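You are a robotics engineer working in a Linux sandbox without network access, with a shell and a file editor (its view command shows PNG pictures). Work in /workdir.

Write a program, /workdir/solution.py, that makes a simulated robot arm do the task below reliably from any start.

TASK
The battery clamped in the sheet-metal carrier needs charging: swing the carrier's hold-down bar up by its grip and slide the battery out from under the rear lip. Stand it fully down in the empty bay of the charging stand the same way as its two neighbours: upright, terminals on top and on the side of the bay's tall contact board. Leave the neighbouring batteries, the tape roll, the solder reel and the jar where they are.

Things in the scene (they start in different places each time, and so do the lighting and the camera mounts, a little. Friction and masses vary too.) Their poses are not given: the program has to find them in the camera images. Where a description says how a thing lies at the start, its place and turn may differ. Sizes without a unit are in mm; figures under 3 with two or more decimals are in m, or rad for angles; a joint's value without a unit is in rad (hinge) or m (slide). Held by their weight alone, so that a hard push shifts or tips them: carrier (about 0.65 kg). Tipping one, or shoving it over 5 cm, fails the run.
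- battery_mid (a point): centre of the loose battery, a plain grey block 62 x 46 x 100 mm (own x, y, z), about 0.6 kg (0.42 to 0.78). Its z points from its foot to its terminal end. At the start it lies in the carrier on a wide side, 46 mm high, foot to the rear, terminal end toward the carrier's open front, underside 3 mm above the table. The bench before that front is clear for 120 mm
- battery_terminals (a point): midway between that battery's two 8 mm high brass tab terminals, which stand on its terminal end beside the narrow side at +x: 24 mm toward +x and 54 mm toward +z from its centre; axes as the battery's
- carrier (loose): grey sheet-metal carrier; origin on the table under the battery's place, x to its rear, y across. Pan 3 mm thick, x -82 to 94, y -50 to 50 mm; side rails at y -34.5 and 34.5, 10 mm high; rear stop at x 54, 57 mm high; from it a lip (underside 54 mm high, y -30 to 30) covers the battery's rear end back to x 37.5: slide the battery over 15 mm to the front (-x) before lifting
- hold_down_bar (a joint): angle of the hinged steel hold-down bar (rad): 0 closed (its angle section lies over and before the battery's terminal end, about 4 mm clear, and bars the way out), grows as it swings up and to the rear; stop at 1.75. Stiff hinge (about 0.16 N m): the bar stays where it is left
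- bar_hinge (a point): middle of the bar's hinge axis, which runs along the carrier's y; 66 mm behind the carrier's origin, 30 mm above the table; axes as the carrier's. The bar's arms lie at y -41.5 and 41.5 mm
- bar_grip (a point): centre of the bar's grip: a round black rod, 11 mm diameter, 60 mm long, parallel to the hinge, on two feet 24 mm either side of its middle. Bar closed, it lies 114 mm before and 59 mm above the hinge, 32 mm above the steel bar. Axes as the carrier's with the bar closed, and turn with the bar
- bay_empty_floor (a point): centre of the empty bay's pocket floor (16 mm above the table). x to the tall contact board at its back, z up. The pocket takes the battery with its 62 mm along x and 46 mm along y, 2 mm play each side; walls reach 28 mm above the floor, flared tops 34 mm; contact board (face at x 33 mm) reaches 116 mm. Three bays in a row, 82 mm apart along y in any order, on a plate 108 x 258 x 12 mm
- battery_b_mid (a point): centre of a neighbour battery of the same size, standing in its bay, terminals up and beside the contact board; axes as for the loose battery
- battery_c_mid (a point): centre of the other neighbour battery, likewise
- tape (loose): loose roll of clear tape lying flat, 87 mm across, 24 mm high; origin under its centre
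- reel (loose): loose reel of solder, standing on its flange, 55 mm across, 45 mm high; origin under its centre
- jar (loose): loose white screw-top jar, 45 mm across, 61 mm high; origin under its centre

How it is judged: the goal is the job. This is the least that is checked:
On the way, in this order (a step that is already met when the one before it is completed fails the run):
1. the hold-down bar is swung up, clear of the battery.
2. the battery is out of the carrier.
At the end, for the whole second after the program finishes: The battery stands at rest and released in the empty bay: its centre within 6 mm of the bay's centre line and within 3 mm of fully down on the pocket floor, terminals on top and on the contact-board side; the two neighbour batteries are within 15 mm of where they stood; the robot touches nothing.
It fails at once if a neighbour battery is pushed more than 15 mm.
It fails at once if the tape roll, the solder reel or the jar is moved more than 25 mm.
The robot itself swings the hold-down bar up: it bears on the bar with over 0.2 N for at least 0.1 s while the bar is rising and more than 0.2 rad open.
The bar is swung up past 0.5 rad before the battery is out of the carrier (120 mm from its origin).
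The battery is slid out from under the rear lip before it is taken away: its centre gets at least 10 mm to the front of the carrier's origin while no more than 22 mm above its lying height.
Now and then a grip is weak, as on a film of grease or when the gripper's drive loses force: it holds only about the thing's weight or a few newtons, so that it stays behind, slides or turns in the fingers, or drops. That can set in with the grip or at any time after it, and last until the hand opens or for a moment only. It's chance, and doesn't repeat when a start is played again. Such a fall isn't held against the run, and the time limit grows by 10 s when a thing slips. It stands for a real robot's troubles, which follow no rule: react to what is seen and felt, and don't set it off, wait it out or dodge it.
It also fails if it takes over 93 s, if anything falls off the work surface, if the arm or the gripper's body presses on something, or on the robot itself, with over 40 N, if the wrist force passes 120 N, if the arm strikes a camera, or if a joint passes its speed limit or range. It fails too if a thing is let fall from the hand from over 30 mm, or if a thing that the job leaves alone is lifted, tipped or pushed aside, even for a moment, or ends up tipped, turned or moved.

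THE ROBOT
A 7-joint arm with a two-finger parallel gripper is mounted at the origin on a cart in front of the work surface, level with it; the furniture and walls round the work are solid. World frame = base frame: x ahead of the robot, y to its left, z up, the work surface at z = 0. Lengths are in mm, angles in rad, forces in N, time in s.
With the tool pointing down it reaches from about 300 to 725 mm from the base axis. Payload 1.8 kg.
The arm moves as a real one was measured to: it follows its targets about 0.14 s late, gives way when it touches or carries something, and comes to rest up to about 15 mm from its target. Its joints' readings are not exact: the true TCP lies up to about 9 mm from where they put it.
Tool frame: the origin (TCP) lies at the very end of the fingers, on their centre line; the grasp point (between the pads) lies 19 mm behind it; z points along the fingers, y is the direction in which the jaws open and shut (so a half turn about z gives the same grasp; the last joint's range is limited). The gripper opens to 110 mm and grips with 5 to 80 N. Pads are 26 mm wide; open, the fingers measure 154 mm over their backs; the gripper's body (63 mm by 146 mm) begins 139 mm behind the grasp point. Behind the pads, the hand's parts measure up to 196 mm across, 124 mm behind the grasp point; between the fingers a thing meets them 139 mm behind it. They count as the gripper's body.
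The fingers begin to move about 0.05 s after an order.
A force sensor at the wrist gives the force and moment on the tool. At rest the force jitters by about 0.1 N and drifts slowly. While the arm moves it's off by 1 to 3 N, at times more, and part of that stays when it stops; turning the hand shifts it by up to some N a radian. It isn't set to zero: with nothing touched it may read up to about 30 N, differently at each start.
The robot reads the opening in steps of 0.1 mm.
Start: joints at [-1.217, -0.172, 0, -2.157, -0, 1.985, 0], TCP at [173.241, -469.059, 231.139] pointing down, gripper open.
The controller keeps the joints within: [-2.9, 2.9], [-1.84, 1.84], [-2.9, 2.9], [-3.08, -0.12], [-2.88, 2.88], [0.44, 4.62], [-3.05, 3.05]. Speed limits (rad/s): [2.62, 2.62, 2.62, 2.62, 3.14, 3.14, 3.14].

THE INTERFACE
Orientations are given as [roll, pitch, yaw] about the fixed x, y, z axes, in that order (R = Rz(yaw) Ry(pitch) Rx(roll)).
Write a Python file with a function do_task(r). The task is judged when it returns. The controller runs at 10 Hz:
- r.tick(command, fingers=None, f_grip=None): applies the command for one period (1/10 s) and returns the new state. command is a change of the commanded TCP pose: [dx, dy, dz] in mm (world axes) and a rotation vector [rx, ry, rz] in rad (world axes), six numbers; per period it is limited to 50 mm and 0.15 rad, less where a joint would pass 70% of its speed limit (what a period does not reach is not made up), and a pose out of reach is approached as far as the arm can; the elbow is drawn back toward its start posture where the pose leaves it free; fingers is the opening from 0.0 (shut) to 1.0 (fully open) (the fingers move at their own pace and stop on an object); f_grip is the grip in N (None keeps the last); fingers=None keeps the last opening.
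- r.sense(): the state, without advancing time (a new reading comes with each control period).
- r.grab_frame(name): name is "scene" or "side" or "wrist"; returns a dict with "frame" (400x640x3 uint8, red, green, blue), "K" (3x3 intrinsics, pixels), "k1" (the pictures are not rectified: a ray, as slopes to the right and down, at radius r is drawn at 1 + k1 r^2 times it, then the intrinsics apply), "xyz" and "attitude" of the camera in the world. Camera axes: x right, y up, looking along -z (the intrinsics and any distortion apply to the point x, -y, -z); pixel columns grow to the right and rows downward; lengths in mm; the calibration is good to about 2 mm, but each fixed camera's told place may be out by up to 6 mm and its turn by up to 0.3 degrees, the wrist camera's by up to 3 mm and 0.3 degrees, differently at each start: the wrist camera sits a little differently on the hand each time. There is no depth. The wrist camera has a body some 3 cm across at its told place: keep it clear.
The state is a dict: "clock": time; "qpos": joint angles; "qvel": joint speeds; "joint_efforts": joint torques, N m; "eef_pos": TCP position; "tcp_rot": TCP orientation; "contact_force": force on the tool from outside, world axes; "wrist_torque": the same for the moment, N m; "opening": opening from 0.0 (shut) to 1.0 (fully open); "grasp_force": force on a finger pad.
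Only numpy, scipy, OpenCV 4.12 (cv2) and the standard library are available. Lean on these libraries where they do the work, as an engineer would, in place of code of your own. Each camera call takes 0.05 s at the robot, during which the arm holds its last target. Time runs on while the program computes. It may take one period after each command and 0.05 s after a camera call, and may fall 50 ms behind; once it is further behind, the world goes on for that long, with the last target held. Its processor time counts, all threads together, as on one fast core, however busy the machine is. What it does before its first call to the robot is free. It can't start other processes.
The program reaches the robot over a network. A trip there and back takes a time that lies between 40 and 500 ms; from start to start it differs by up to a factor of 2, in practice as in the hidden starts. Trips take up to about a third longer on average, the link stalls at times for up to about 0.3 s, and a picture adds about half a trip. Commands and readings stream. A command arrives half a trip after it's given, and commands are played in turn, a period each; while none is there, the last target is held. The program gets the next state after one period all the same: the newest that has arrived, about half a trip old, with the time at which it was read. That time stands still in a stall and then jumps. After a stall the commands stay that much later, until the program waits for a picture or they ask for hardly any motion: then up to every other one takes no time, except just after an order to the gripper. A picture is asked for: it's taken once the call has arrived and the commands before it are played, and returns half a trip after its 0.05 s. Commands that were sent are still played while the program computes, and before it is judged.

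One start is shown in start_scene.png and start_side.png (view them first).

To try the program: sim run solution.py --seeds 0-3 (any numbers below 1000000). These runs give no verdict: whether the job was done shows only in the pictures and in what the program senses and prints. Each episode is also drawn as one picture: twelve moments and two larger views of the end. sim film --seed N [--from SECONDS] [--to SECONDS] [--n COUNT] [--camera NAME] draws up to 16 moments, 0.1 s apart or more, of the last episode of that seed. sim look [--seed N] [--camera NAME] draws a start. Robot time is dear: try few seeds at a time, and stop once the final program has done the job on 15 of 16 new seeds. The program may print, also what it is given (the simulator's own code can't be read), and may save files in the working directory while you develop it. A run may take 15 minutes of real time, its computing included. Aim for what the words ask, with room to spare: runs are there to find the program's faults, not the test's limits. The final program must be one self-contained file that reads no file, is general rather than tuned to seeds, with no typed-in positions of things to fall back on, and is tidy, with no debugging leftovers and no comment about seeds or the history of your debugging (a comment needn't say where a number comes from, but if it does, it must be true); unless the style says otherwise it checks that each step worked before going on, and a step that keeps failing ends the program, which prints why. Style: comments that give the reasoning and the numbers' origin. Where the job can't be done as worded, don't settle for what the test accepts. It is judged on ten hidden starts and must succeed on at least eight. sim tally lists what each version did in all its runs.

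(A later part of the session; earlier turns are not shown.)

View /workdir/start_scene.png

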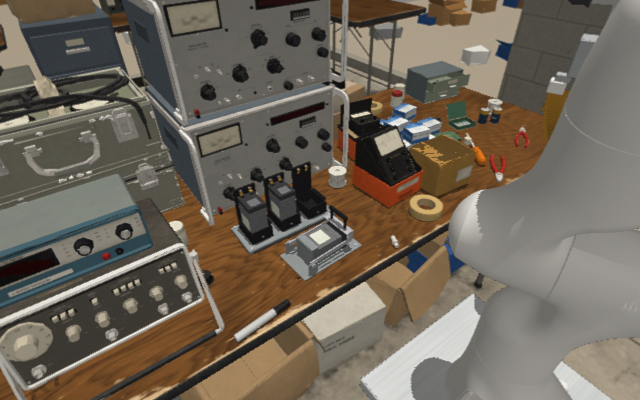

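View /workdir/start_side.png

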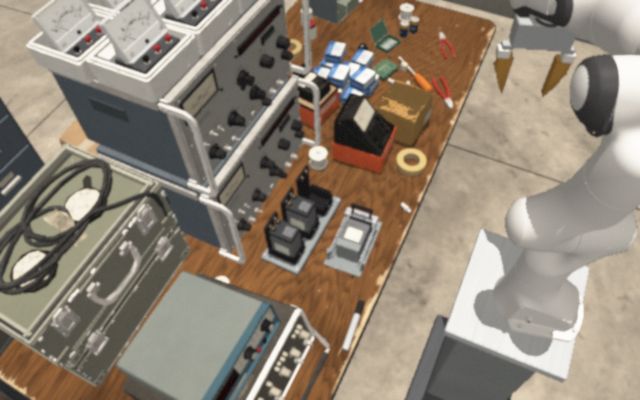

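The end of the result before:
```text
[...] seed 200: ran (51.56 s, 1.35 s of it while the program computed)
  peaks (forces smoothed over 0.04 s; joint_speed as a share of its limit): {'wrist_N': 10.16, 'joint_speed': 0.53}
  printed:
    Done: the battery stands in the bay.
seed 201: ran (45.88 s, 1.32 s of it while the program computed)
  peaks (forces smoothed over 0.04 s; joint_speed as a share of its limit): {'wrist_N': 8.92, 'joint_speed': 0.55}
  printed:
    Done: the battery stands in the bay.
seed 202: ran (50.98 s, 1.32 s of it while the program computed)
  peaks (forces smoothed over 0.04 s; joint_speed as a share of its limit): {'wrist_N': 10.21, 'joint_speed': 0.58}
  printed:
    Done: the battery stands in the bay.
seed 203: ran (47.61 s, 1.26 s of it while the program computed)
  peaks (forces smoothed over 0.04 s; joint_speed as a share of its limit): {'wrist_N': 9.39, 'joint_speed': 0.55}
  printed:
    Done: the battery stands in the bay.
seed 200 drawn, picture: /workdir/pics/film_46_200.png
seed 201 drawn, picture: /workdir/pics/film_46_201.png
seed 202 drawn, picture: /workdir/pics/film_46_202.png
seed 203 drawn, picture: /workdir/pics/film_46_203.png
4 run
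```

```bash
cd /workdir && cat > mont.py <<'E'
import sys,glob,os,cv2,numpy as np
I=[cv2.imread(max(glob.glob('pics/film_*_%s.png'%s),key=os.path.getmtime)) for s in sys.argv[1:]]
cv2.imwrite('m.png',np.vstack([np.hstack(I[:2]),np.hstack(I[2:])]))
E
python mont.py 200 201 202 203
```

View /workdir/m.png

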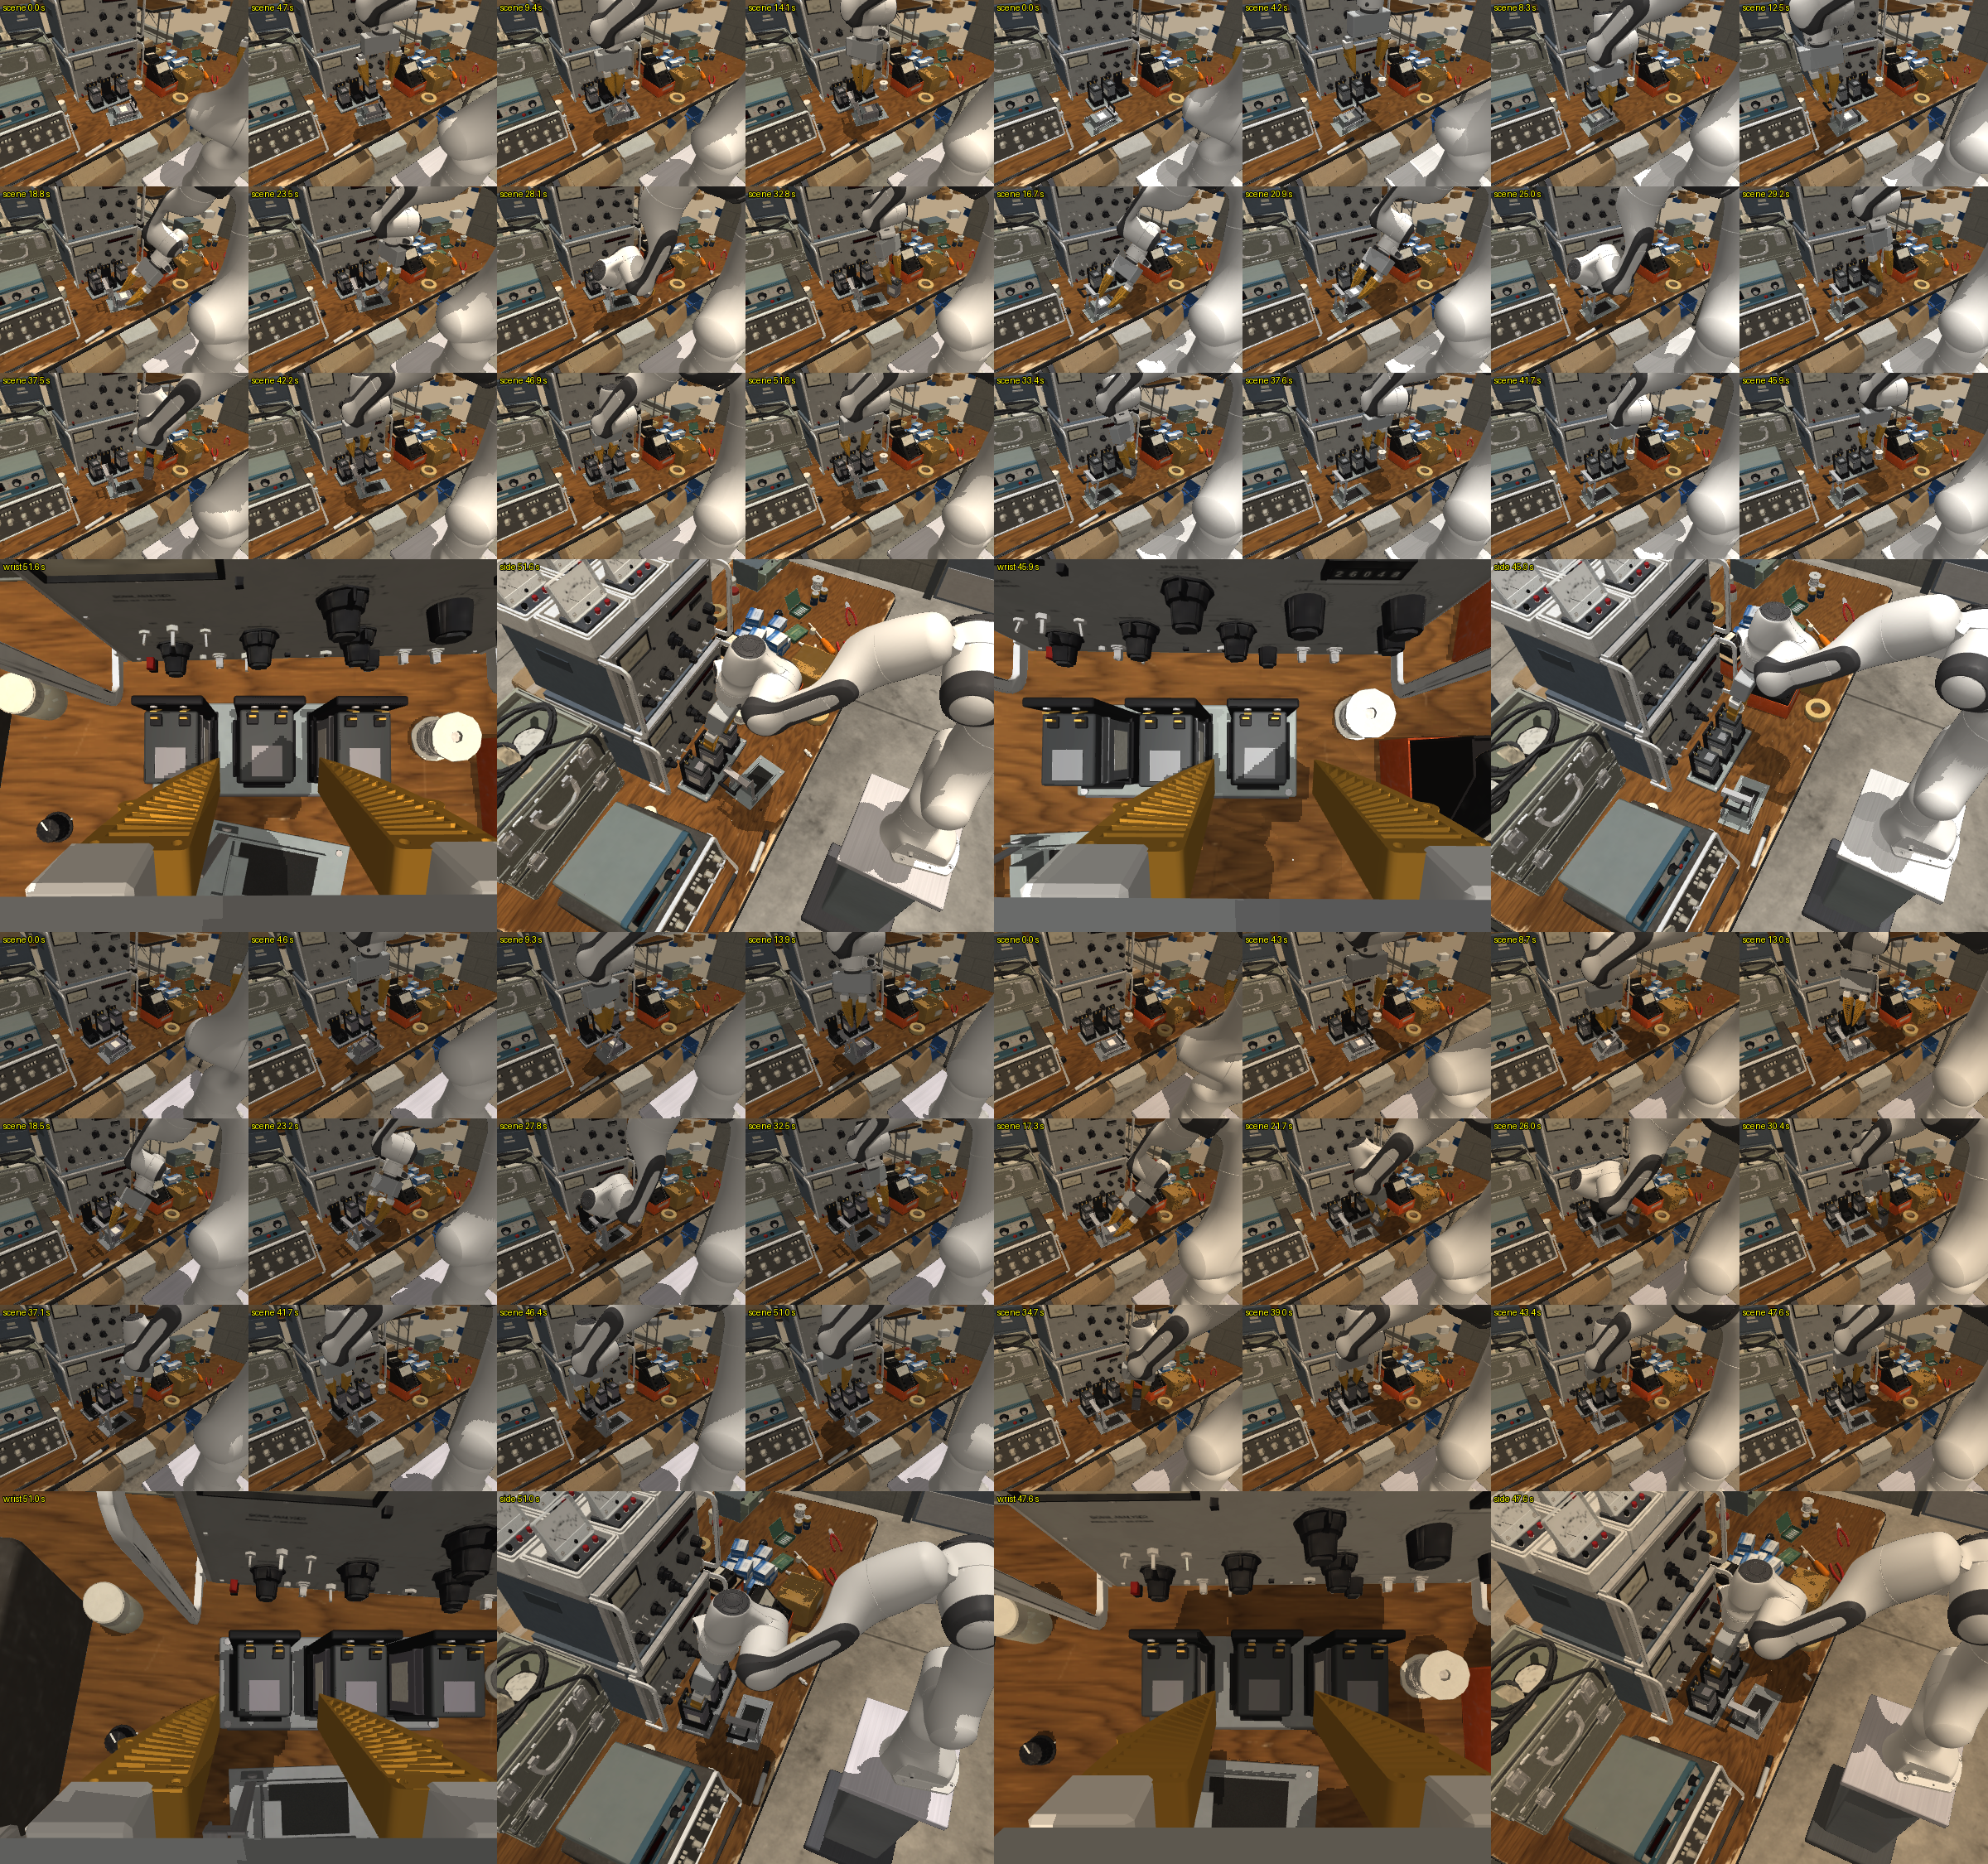

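```bash
cd /workdir && timeout 1500 sim run solution.py --seeds 204-207 && python mont.py 204 205 206 207
```

View /workdir/m.png

```text
seed 204: ran (47.77 s, 1.34 s of it while the program computed)
  peaks (forces smoothed over 0.04 s; joint_speed as a share of its limit): {'wrist_N': 11.04, 'joint_speed': 0.55}
  printed:
    Done: the battery stands in the bay.
seed 205: ran (56.08 s, 2.38 s of it while the program computed)
  peaks (forces smoothed over 0.04 s; joint_speed as a share of its limit): {'wrist_N': 8.75, 'joint_speed': 0.52}
  printed:
    moving the battery: it slipped out of the fingers
    Done: the battery stands in the bay.
seed 206: ran (47.44 s, 1.53 s of it while the program computed)
  peaks (forces smoothed over 0.04 s; joint_speed as a share of its limit): {'wrist_N': 8.89, 'joint_speed': 0.55}
  printed:
    Done: the battery stands in the bay.
seed 207: ran (53.07 s, 1.43 s of it while the program computed)
  peaks (forces smoothed over 0.04 s; joint_speed as a share of its limit): {'wrist_N': 10.57, 'joint_speed': 0.56}
  printed:
    Done: the battery stands in the bay.
seed 204 drawn, picture: /workdir/pics/film_50_204.png
seed 205 drawn, picture: /workdir/pics/film_50_205.png
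seed 206 drawn, picture: /workdir/pics/film_50_206.png
seed 207 drawn, picture: /workdir/pics/film_50_207.png
4 run
```

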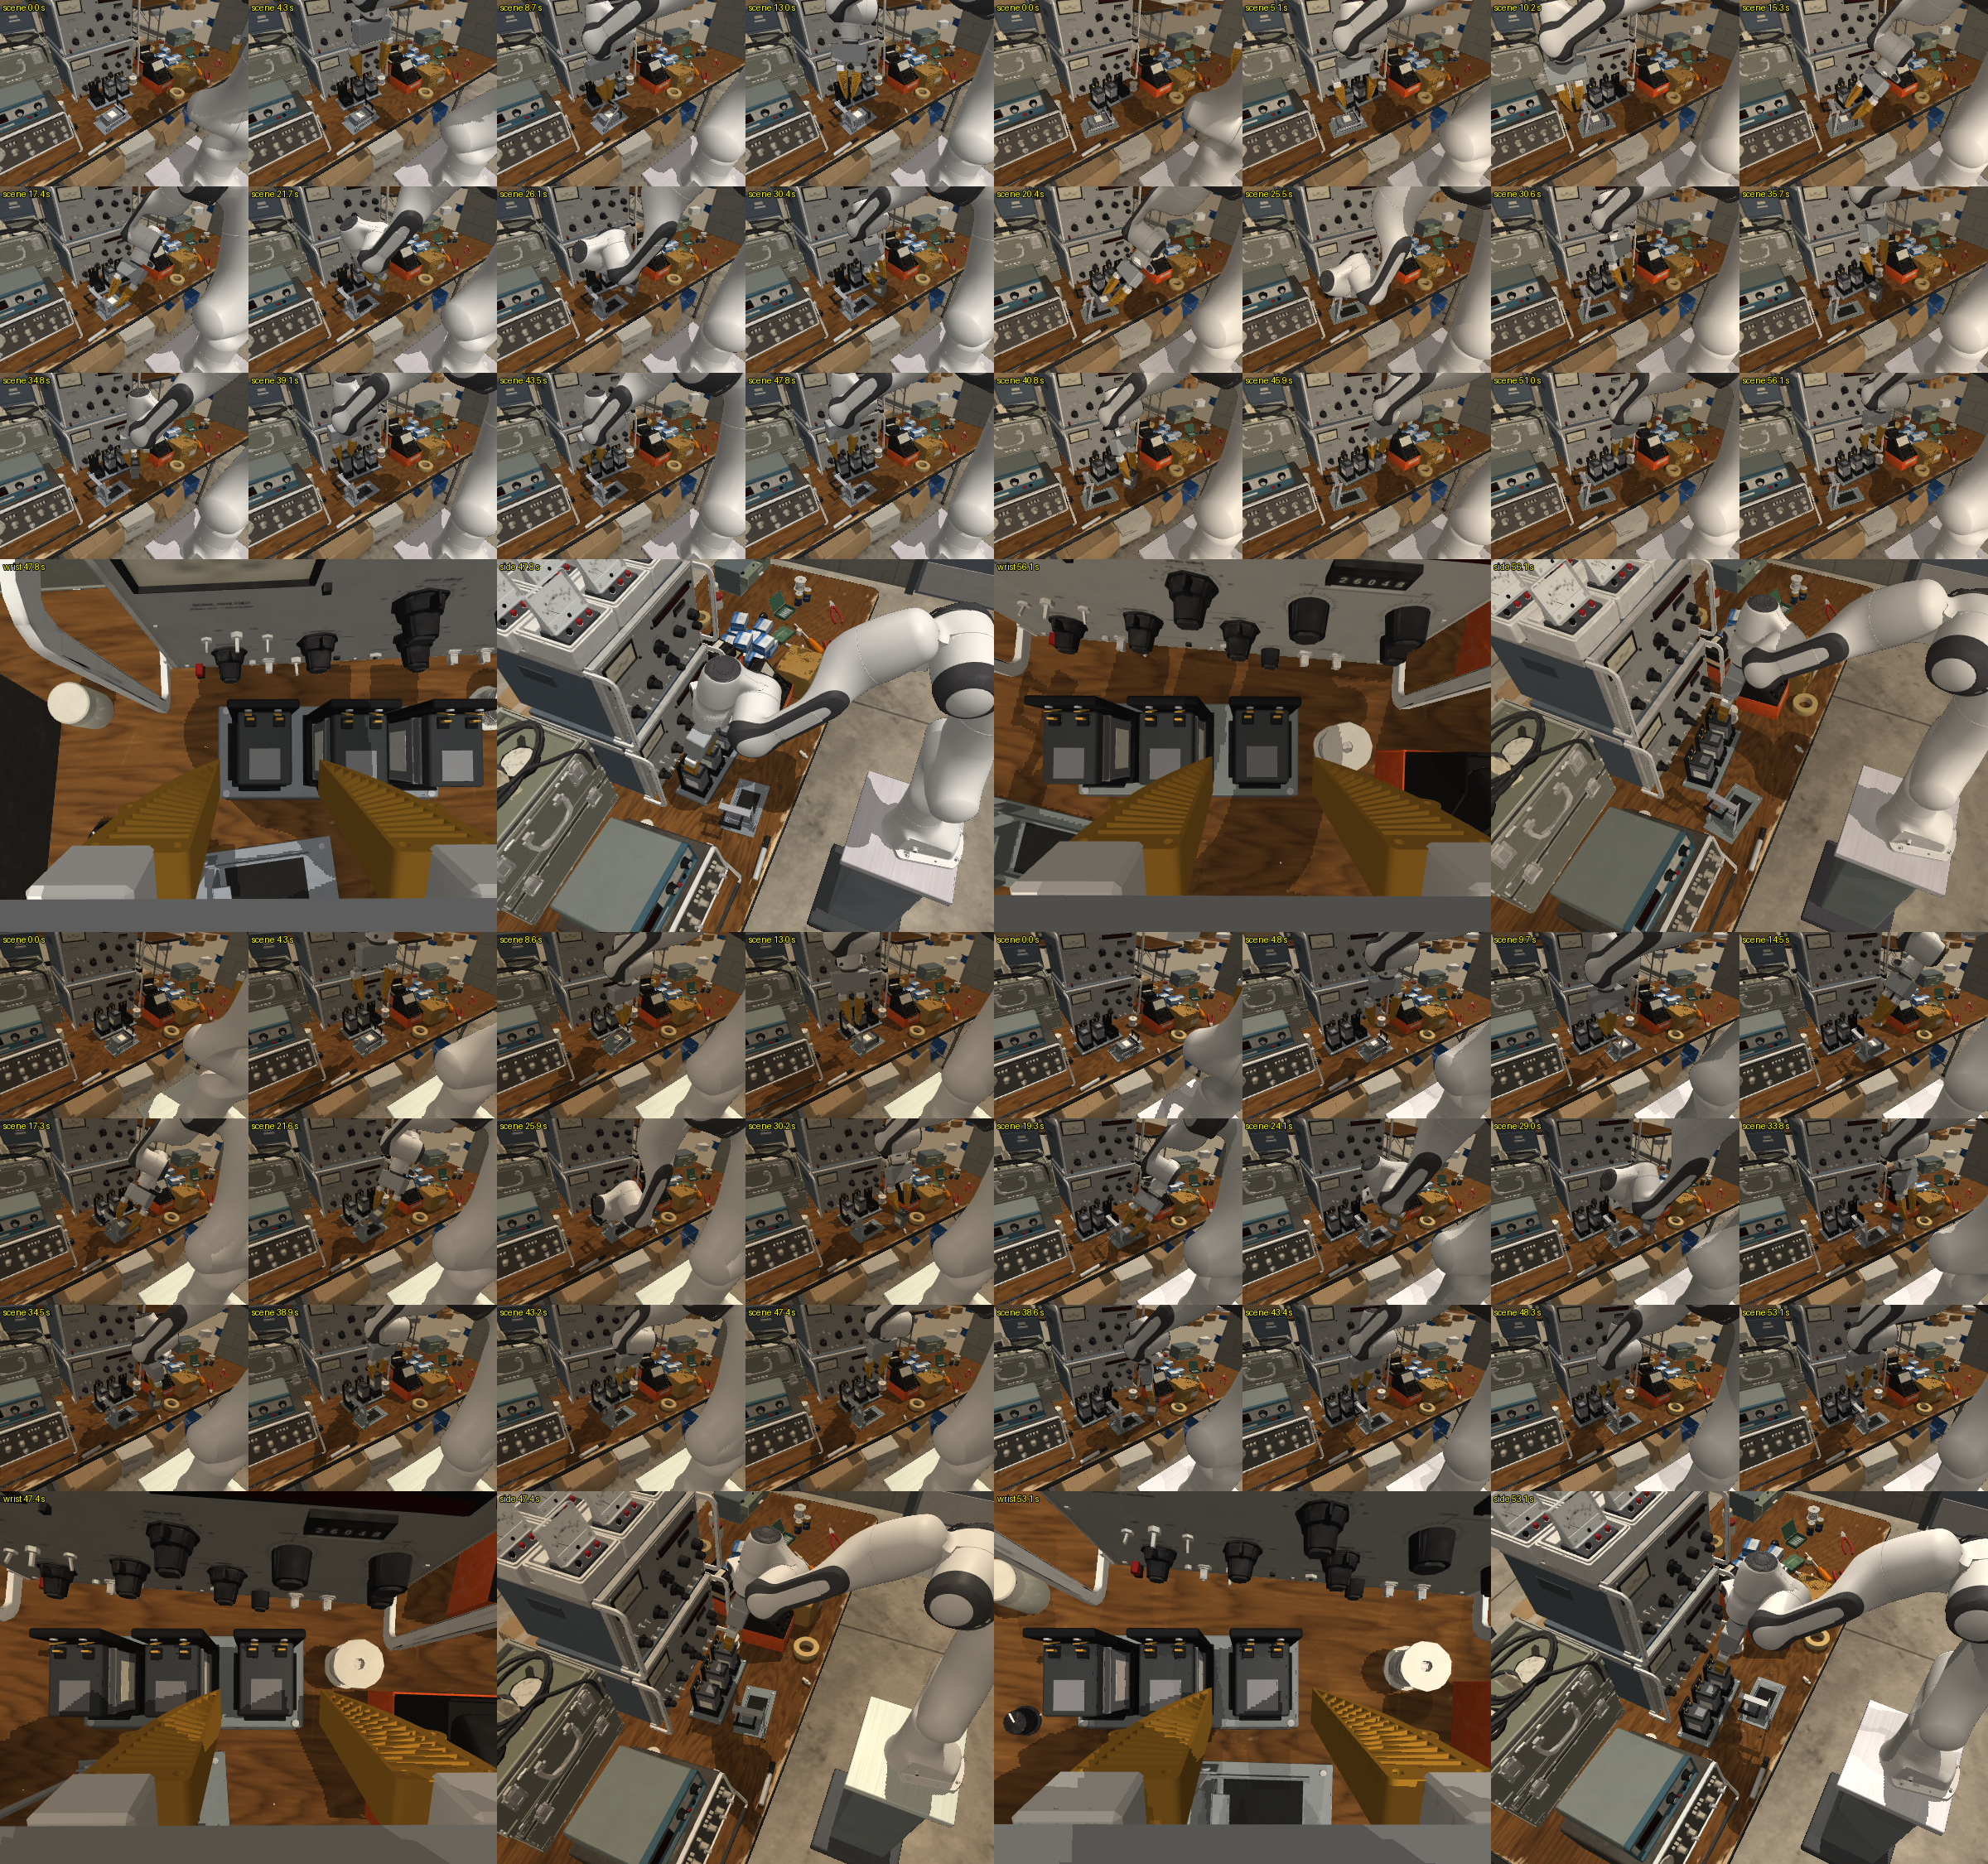

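```bash
cd /workdir && timeout 1500 sim run solution.py --seeds 208-211 && python mont.py 208 209 210 211
```

View /workdir/m.png

```text
seed 208: ran (48.21 s, 1.28 s of it while the program computed)
  peaks (forces smoothed over 0.04 s; joint_speed as a share of its limit): {'wrist_N': 9.96, 'joint_speed': 0.57}
  printed:
    Done: the battery stands in the bay.
seed 209: ran (49.44 s, 1.24 s of it while the program computed)
  peaks (forces smoothed over 0.04 s; joint_speed as a share of its limit): {'wrist_N': 8.19, 'joint_speed': 0.55}
  printed:
    Done: the battery stands in the bay.
seed 210: ran (45.67 s, 1.27 s of it while the program computed)
  peaks (forces smoothed over 0.04 s; joint_speed as a share of its limit): {'wrist_N': 11.32, 'joint_speed': 0.54}
  printed:
    Done: the battery stands in the bay.
seed 211: ran (48.66 s, 1.29 s of it while the program computed)
  peaks (forces smoothed over 0.04 s; joint_speed as a share of its limit): {'wrist_N': 11.96, 'joint_speed': 0.55}
  printed:
    Done: the battery stands in the bay.
seed 208 drawn, picture: /workdir/pics/film_54_208.png
seed 209 drawn, picture: /workdir/pics/film_54_209.png
seed 210 drawn, picture: /workdir/pics/film_54_210.png
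seed 211 drawn, picture: /workdir/pics/film_54_211.png
4 run
```

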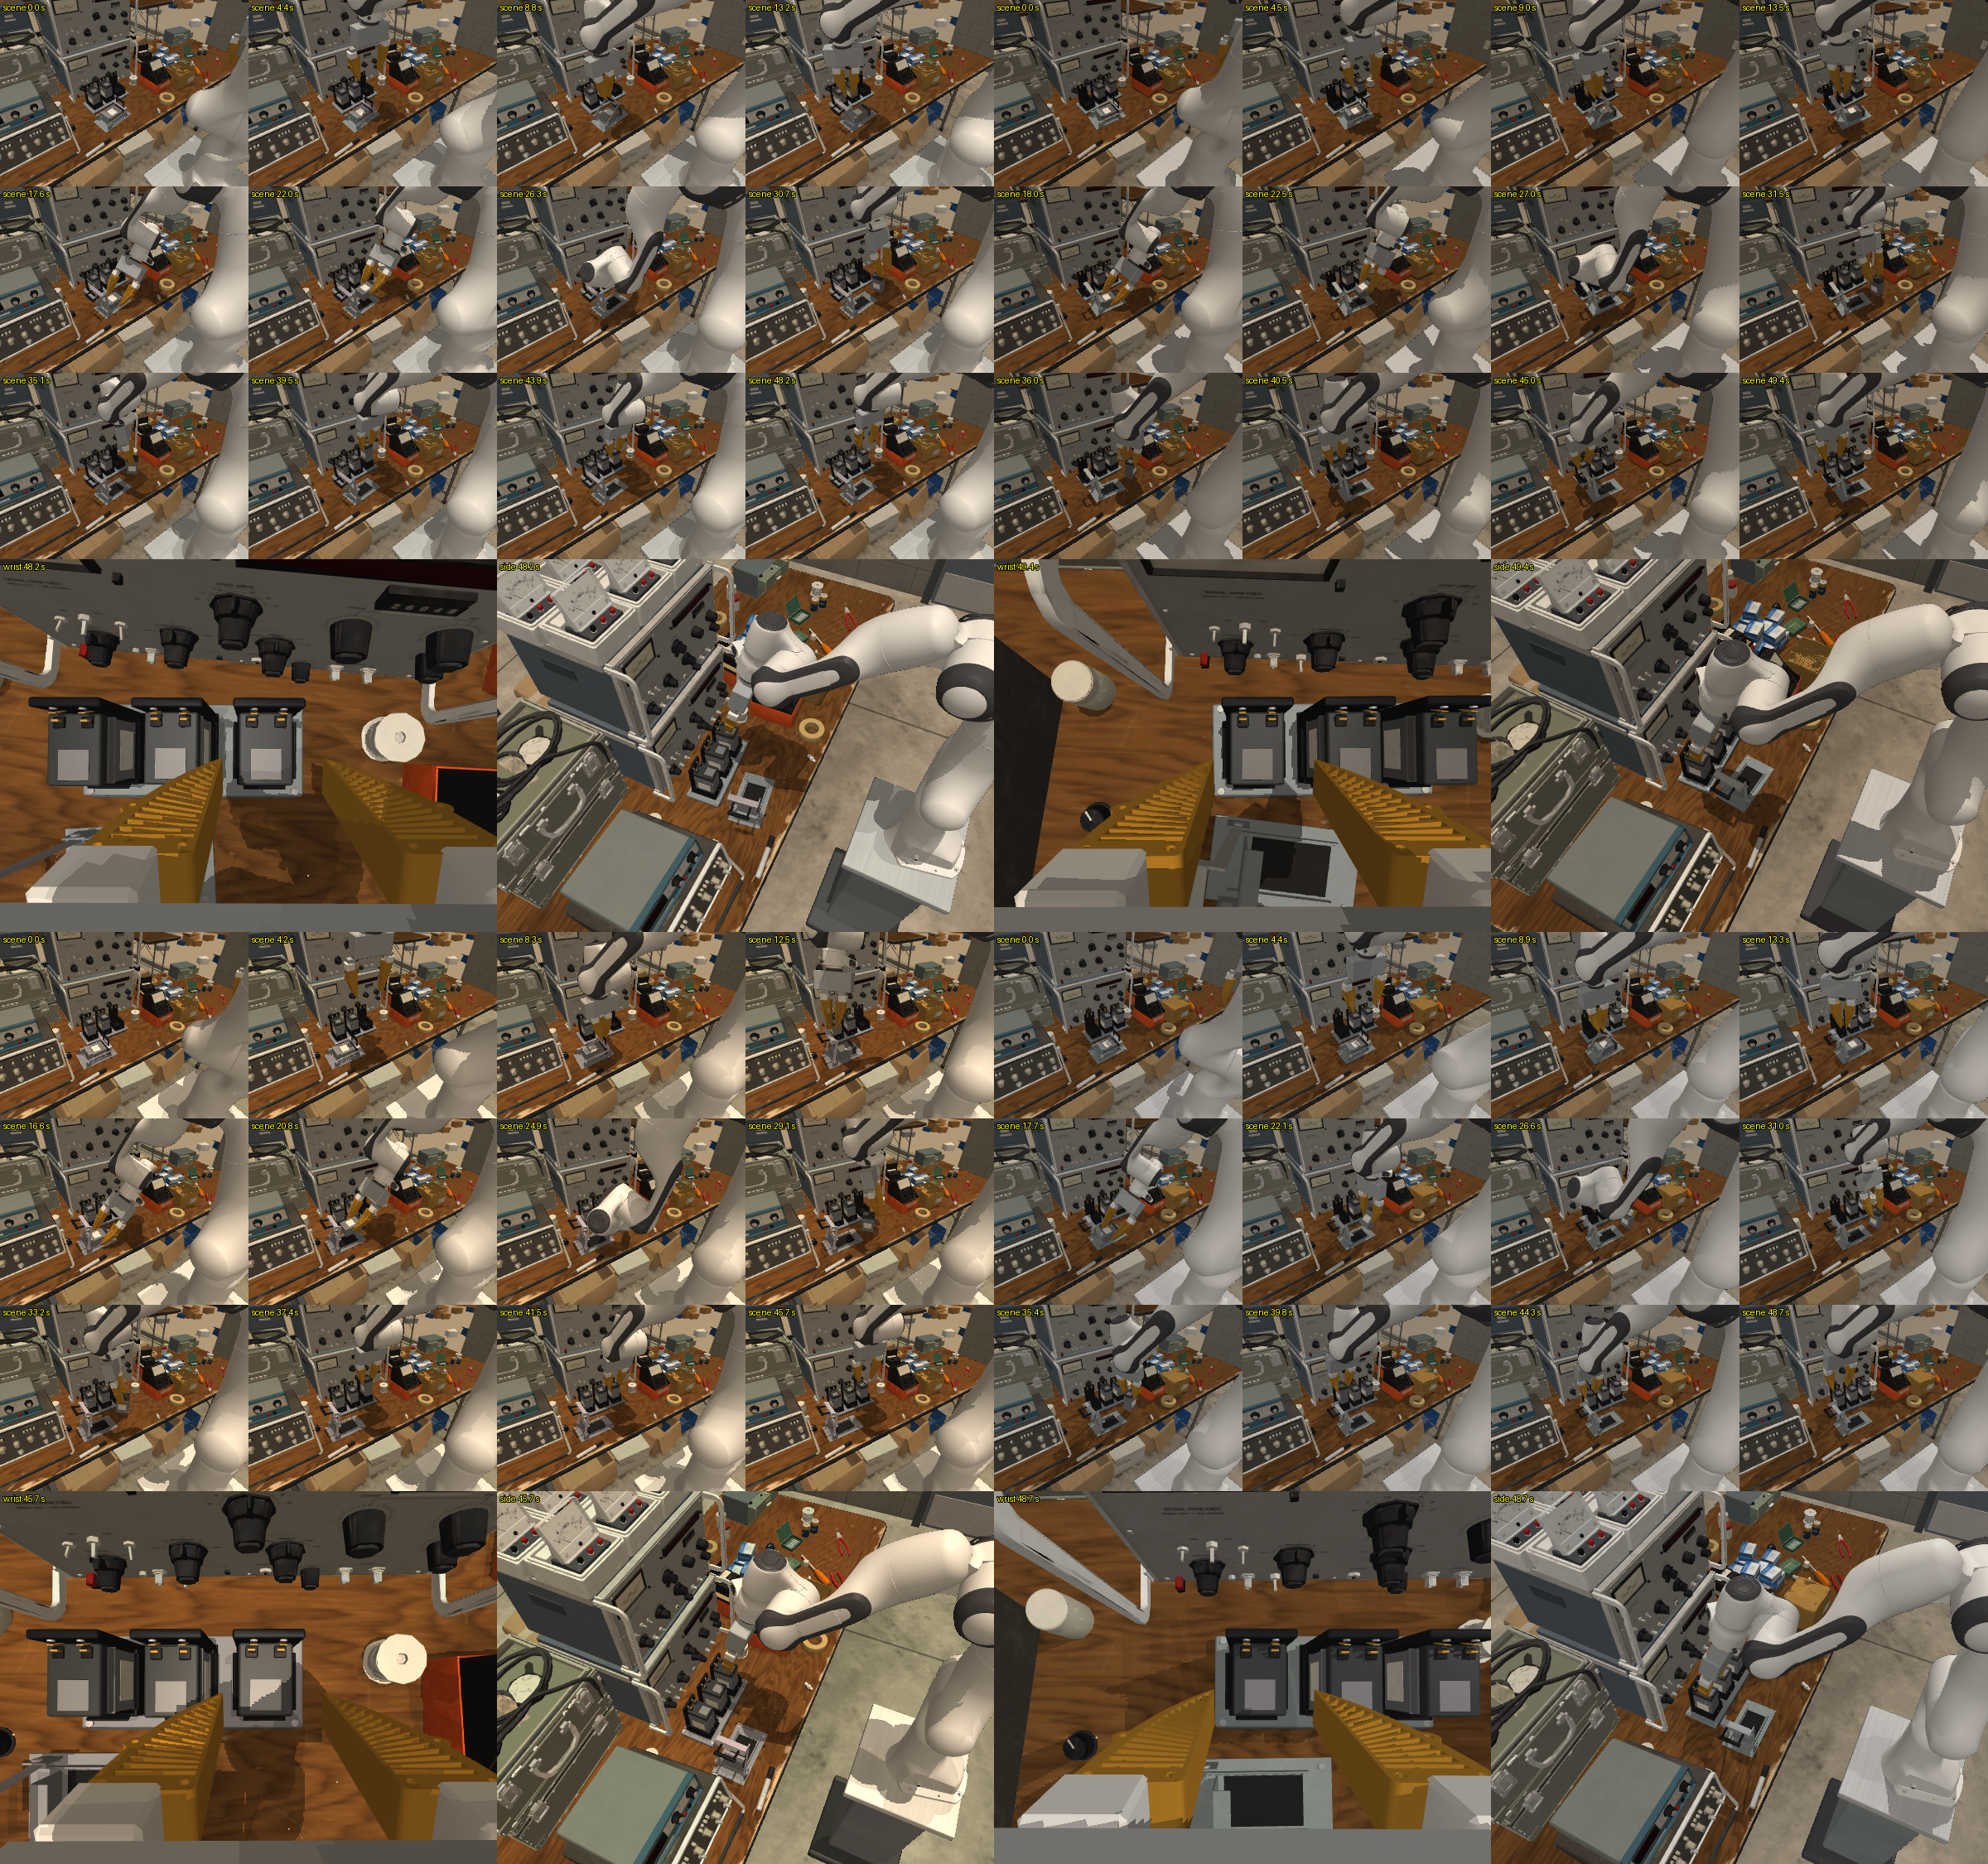

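```bash
cd /workdir && timeout 1500 sim run solution.py --seeds 212-215 && python mont.py 212 213 214 215; md5sum solution.py; sim tally | tail -12
```

View /workdir/m.png

```text
seed 212: ran (49.01 s, 1.26 s of it while the program computed)
  peaks (forces smoothed over 0.04 s; joint_speed as a share of its limit): {'wrist_N': 8.03, 'joint_speed': 0.57}
  printed:
    Done: the battery stands in the bay.
seed 213: ran (46.56 s, 1.3 s of it while the program computed)
  peaks (forces smoothed over 0.04 s; joint_speed as a share of its limit): {'wrist_N': 8.59, 'joint_speed': 0.55}
  printed:
    Done: the battery stands in the bay.
seed 214: ran (54.61 s, 1.73 s of it while the program computed)
  peaks (forces smoothed over 0.04 s; joint_speed as a share of its limit): {'wrist_N': 9.91, 'joint_speed': 0.54}
  printed:
    Done: the battery stands in the bay.
seed 215: ran (48.38 s, 1.29 s of it while the program computed)
  peaks (forces smoothed over 0.04 s; joint_speed as a share of its limit): {'wrist_N': 8.93, 'joint_speed': 0.59}
  printed:
    Done: the battery stands in the bay.
seed 212 drawn, picture: /workdir/pics/film_58_212.png
seed 213 drawn, picture: /workdir/pics/film_58_213.png
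seed 214 drawn, picture: /workdir/pics/film_58_214.png
seed 215 drawn, picture: /workdir/pics/film_58_215.png
4 run
84b72504f1bb0ab69169f01192024433  solution.py
version 8, droptest.py: 1 runs, on seeds 14; peak wrist force 11 N, highest fall 0 mm, largest shift of a thing to be left alone 0 mm
version 9, droptest.py: 1 runs, on seeds 15; peak wrist force 10 N, highest fall 28 mm, largest shift of a thing to be left alone 0 mm
version 10, droptest.py: 1 runs, on seeds 16; peak wrist force 17 N, highest fall 16 mm, largest shift of a thing to be left alone 0 mm
version 11, droptest.py: 1 runs, on seeds 17; peak wrist force 9 N, highest fall 706 mm, largest shift of a thing to be left alone 0 mm
version 12, droptest.py: 1 runs, on seeds 18; peak wrist force 9 N, highest fall 0 mm, largest shift of a thing to be left alone 0 mm
version 13, droptest.py: 1 runs, on seeds 16; peak wrist force 11 N, highest fall 16 mm, largest shift of a thing to be left alone 0 mm
version 14, droptest.py: 1 runs, on seeds 19; peak wrist force 6 N, highest fall 13 mm, largest shift of a thing to be left alone 0 mm
version 15, droptest.py: 1 runs, on seeds 20; peak wrist force 3 N, highest fall 0 mm, largest shift of a thing to be left alone 0 mm
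version 16, droptest.py: 1 runs, on seeds 17; peak wrist force 17 N, highest fall 33 mm, largest shift of a thing to be left alone 0 mm
version 17, dev.py: 6 runs, on seeds 20,107,111,135,142,158; peak wrist force 19 N, highest fall 8 mm, largest shift of a thing to be left alone 0 mm
version 18, dev.py: 4 runs, on seeds 20,107,135,158; peak wrist force 10 N, highest fall 0 mm, largest shift of a thing to be left alone 0 mm
version 19, solution.py as it stands: 16 runs, on seeds 200-215; peak wrist force 12 N, highest fall 0 mm, largest shift of a thing to be left alone 0 mm
```

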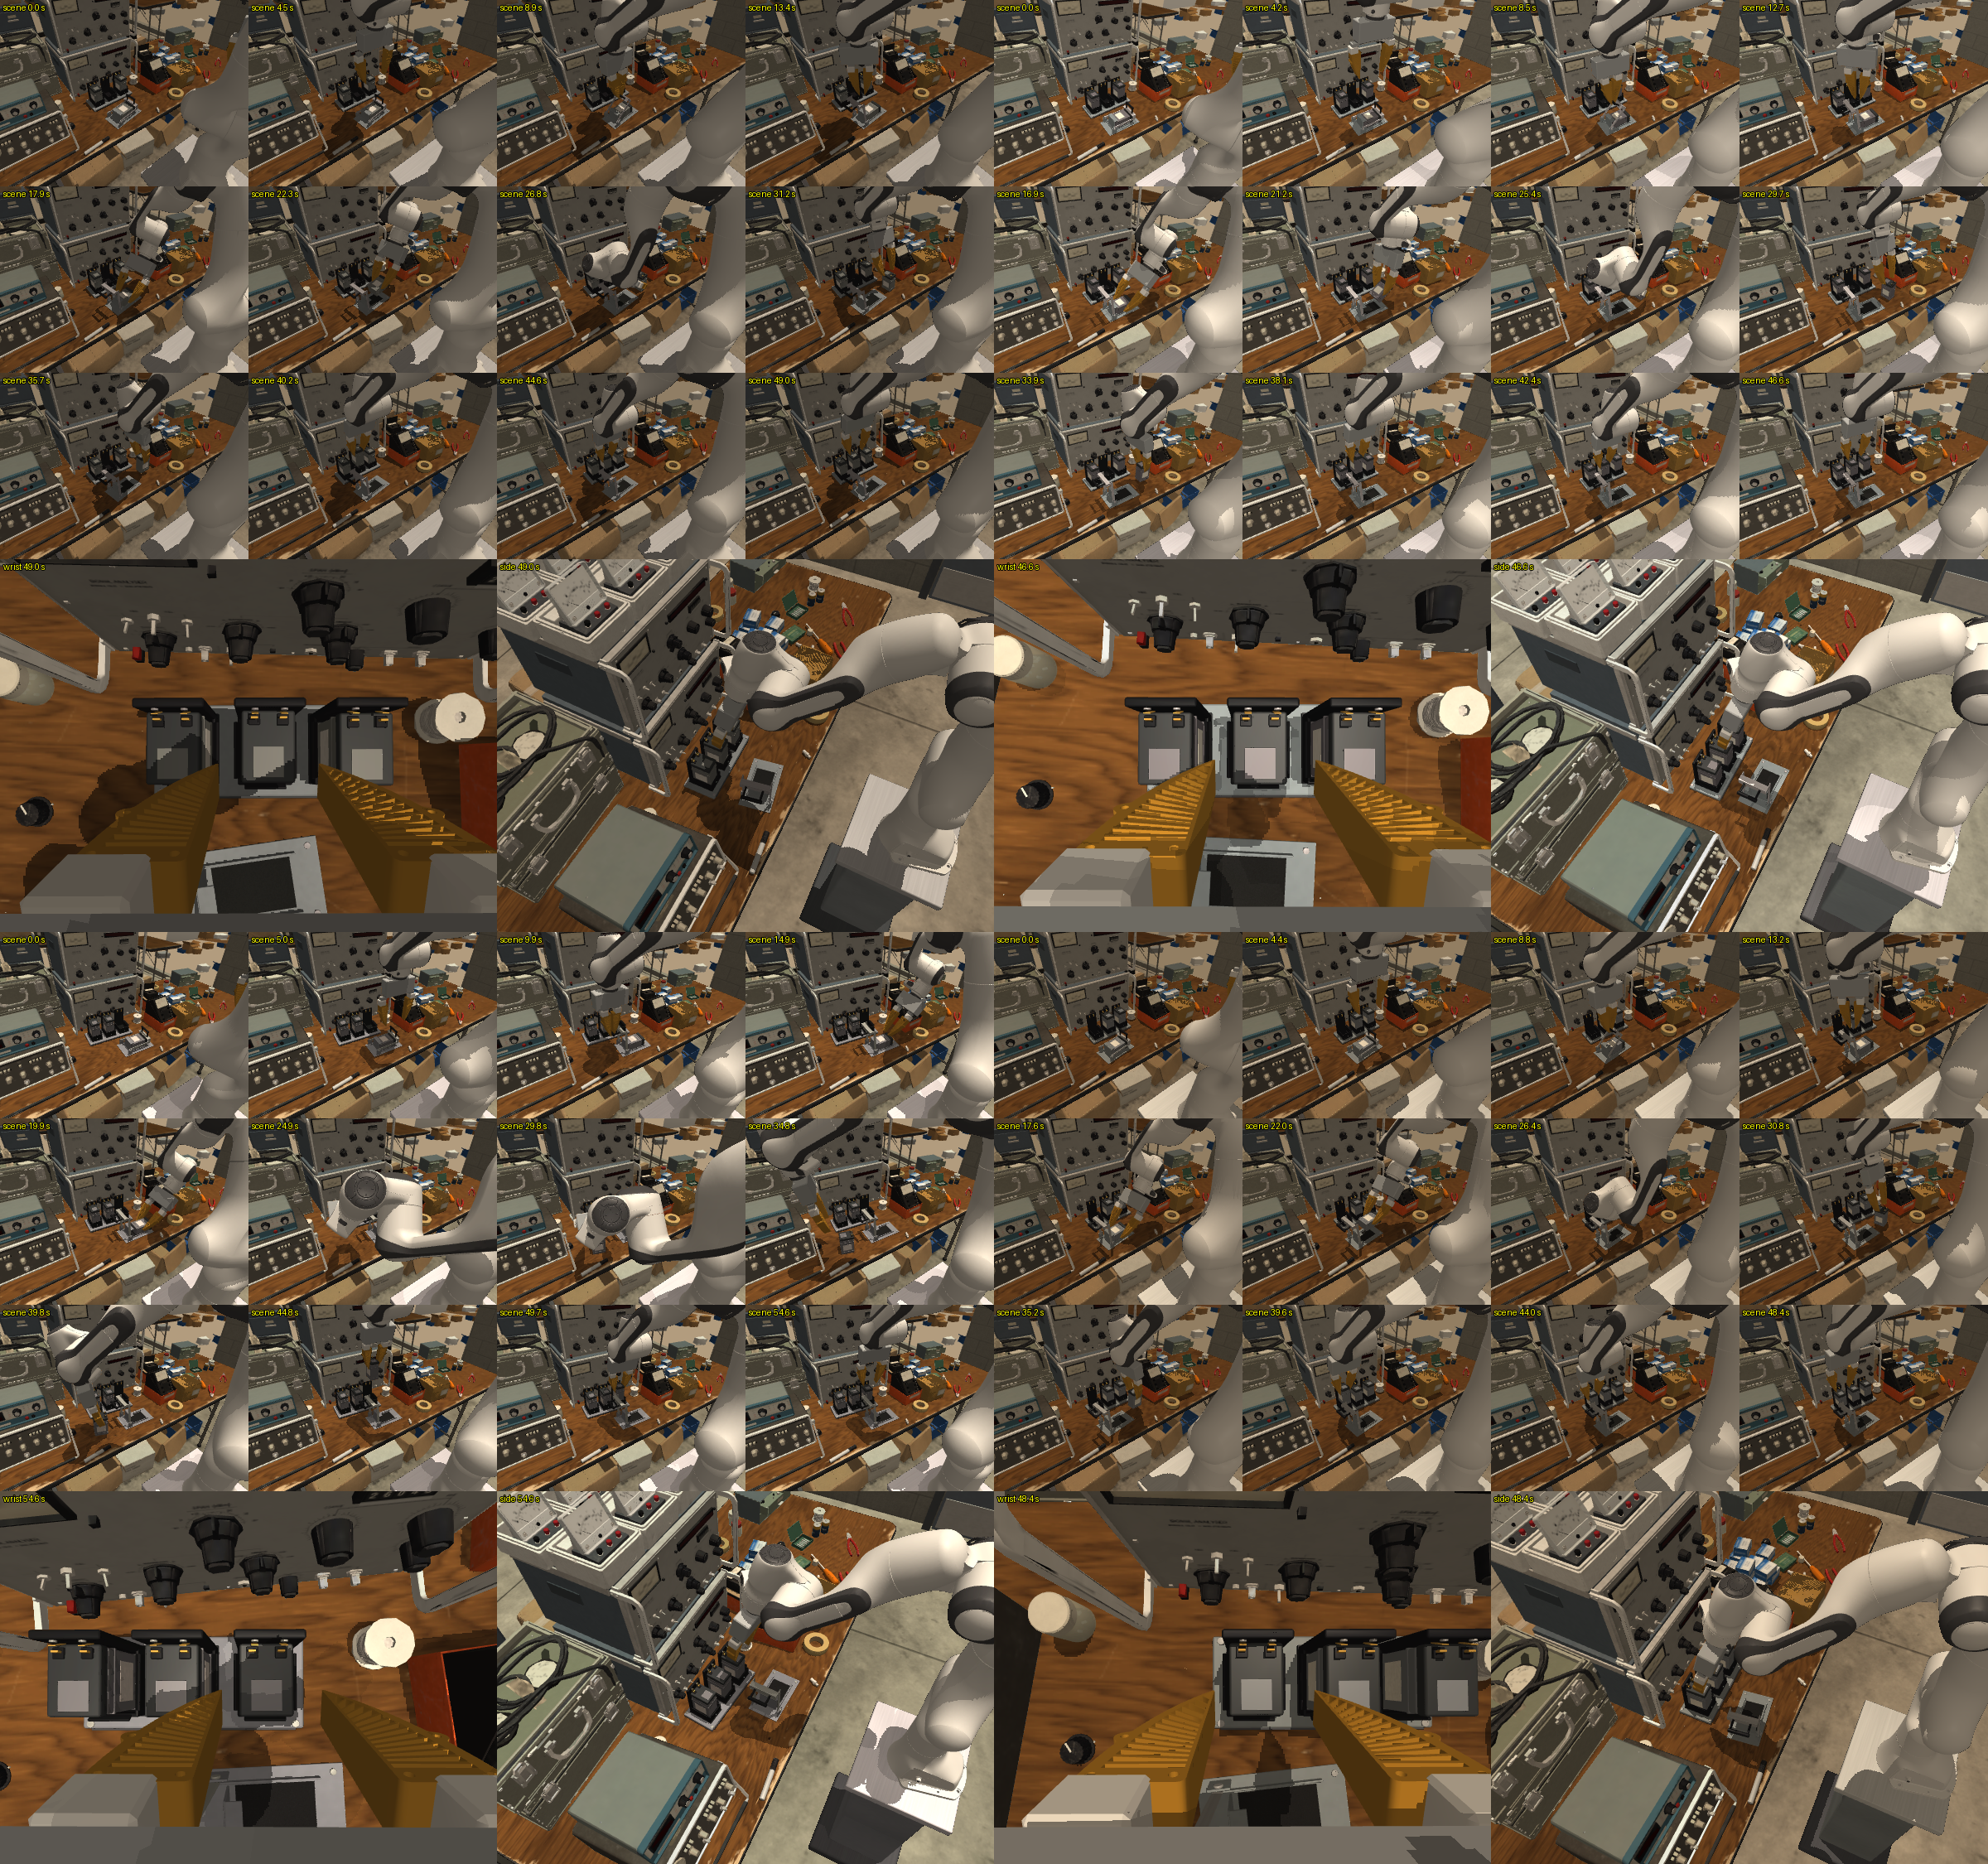

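```bash
cd /workdir && sim tally | head -12
```

```text
versions 1-7: 23 runs
version 8, droptest.py: 1 runs, on seeds 14; peak wrist force 11 N, highest fall 0 mm, largest shift of a thing to be left alone 0 mm
version 9, droptest.py: 1 runs, on seeds 15; peak wrist force 10 N, highest fall 28 mm, largest shift of a thing to be left alone 0 mm
version 10, droptest.py: 1 runs, on seeds 16; peak wrist force 17 N, highest fall 16 mm, largest shift of a thing to be left alone 0 mm
version 11, droptest.py: 1 runs, on seeds 17; peak wrist force 9 N, highest fall 706 mm, largest shift of a thing to be left alone 0 mm
version 12, droptest.py: 1 runs, on seeds 18; peak wrist force 9 N, highest fall 0 mm, largest shift of a thing to be left alone 0 mm
version 13, droptest.py: 1 runs, on seeds 16; peak wrist force 11 N, highest fall 16 mm, largest shift of a thing to be left alone 0 mm
version 14, droptest.py: 1 runs, on seeds 19; peak wrist force 6 N, highest fall 13 mm, largest shift of a thing to be left alone 0 mm
version 15, droptest.py: 1 runs, on seeds 20; peak wrist force 3 N, highest fall 0 mm, largest shift of a thing to be left alone 0 mm
version 16, droptest.py: 1 runs, on seeds 17; peak wrist force 17 N, highest fall 33 mm, largest shift of a thing to be left alone 0 mm
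version 17, dev.py: 6 runs, on seeds 20,107,111,135,142,158; peak wrist force 19 N, highest fall 8 mm, largest shift of a thing to be left alone 0 mm
version 18, dev.py: 4 runs, on seeds 20,107,135,158; peak wrist force 10 N, highest fall 0 mm, largest shift of a thing to be left alone 0 mm
```

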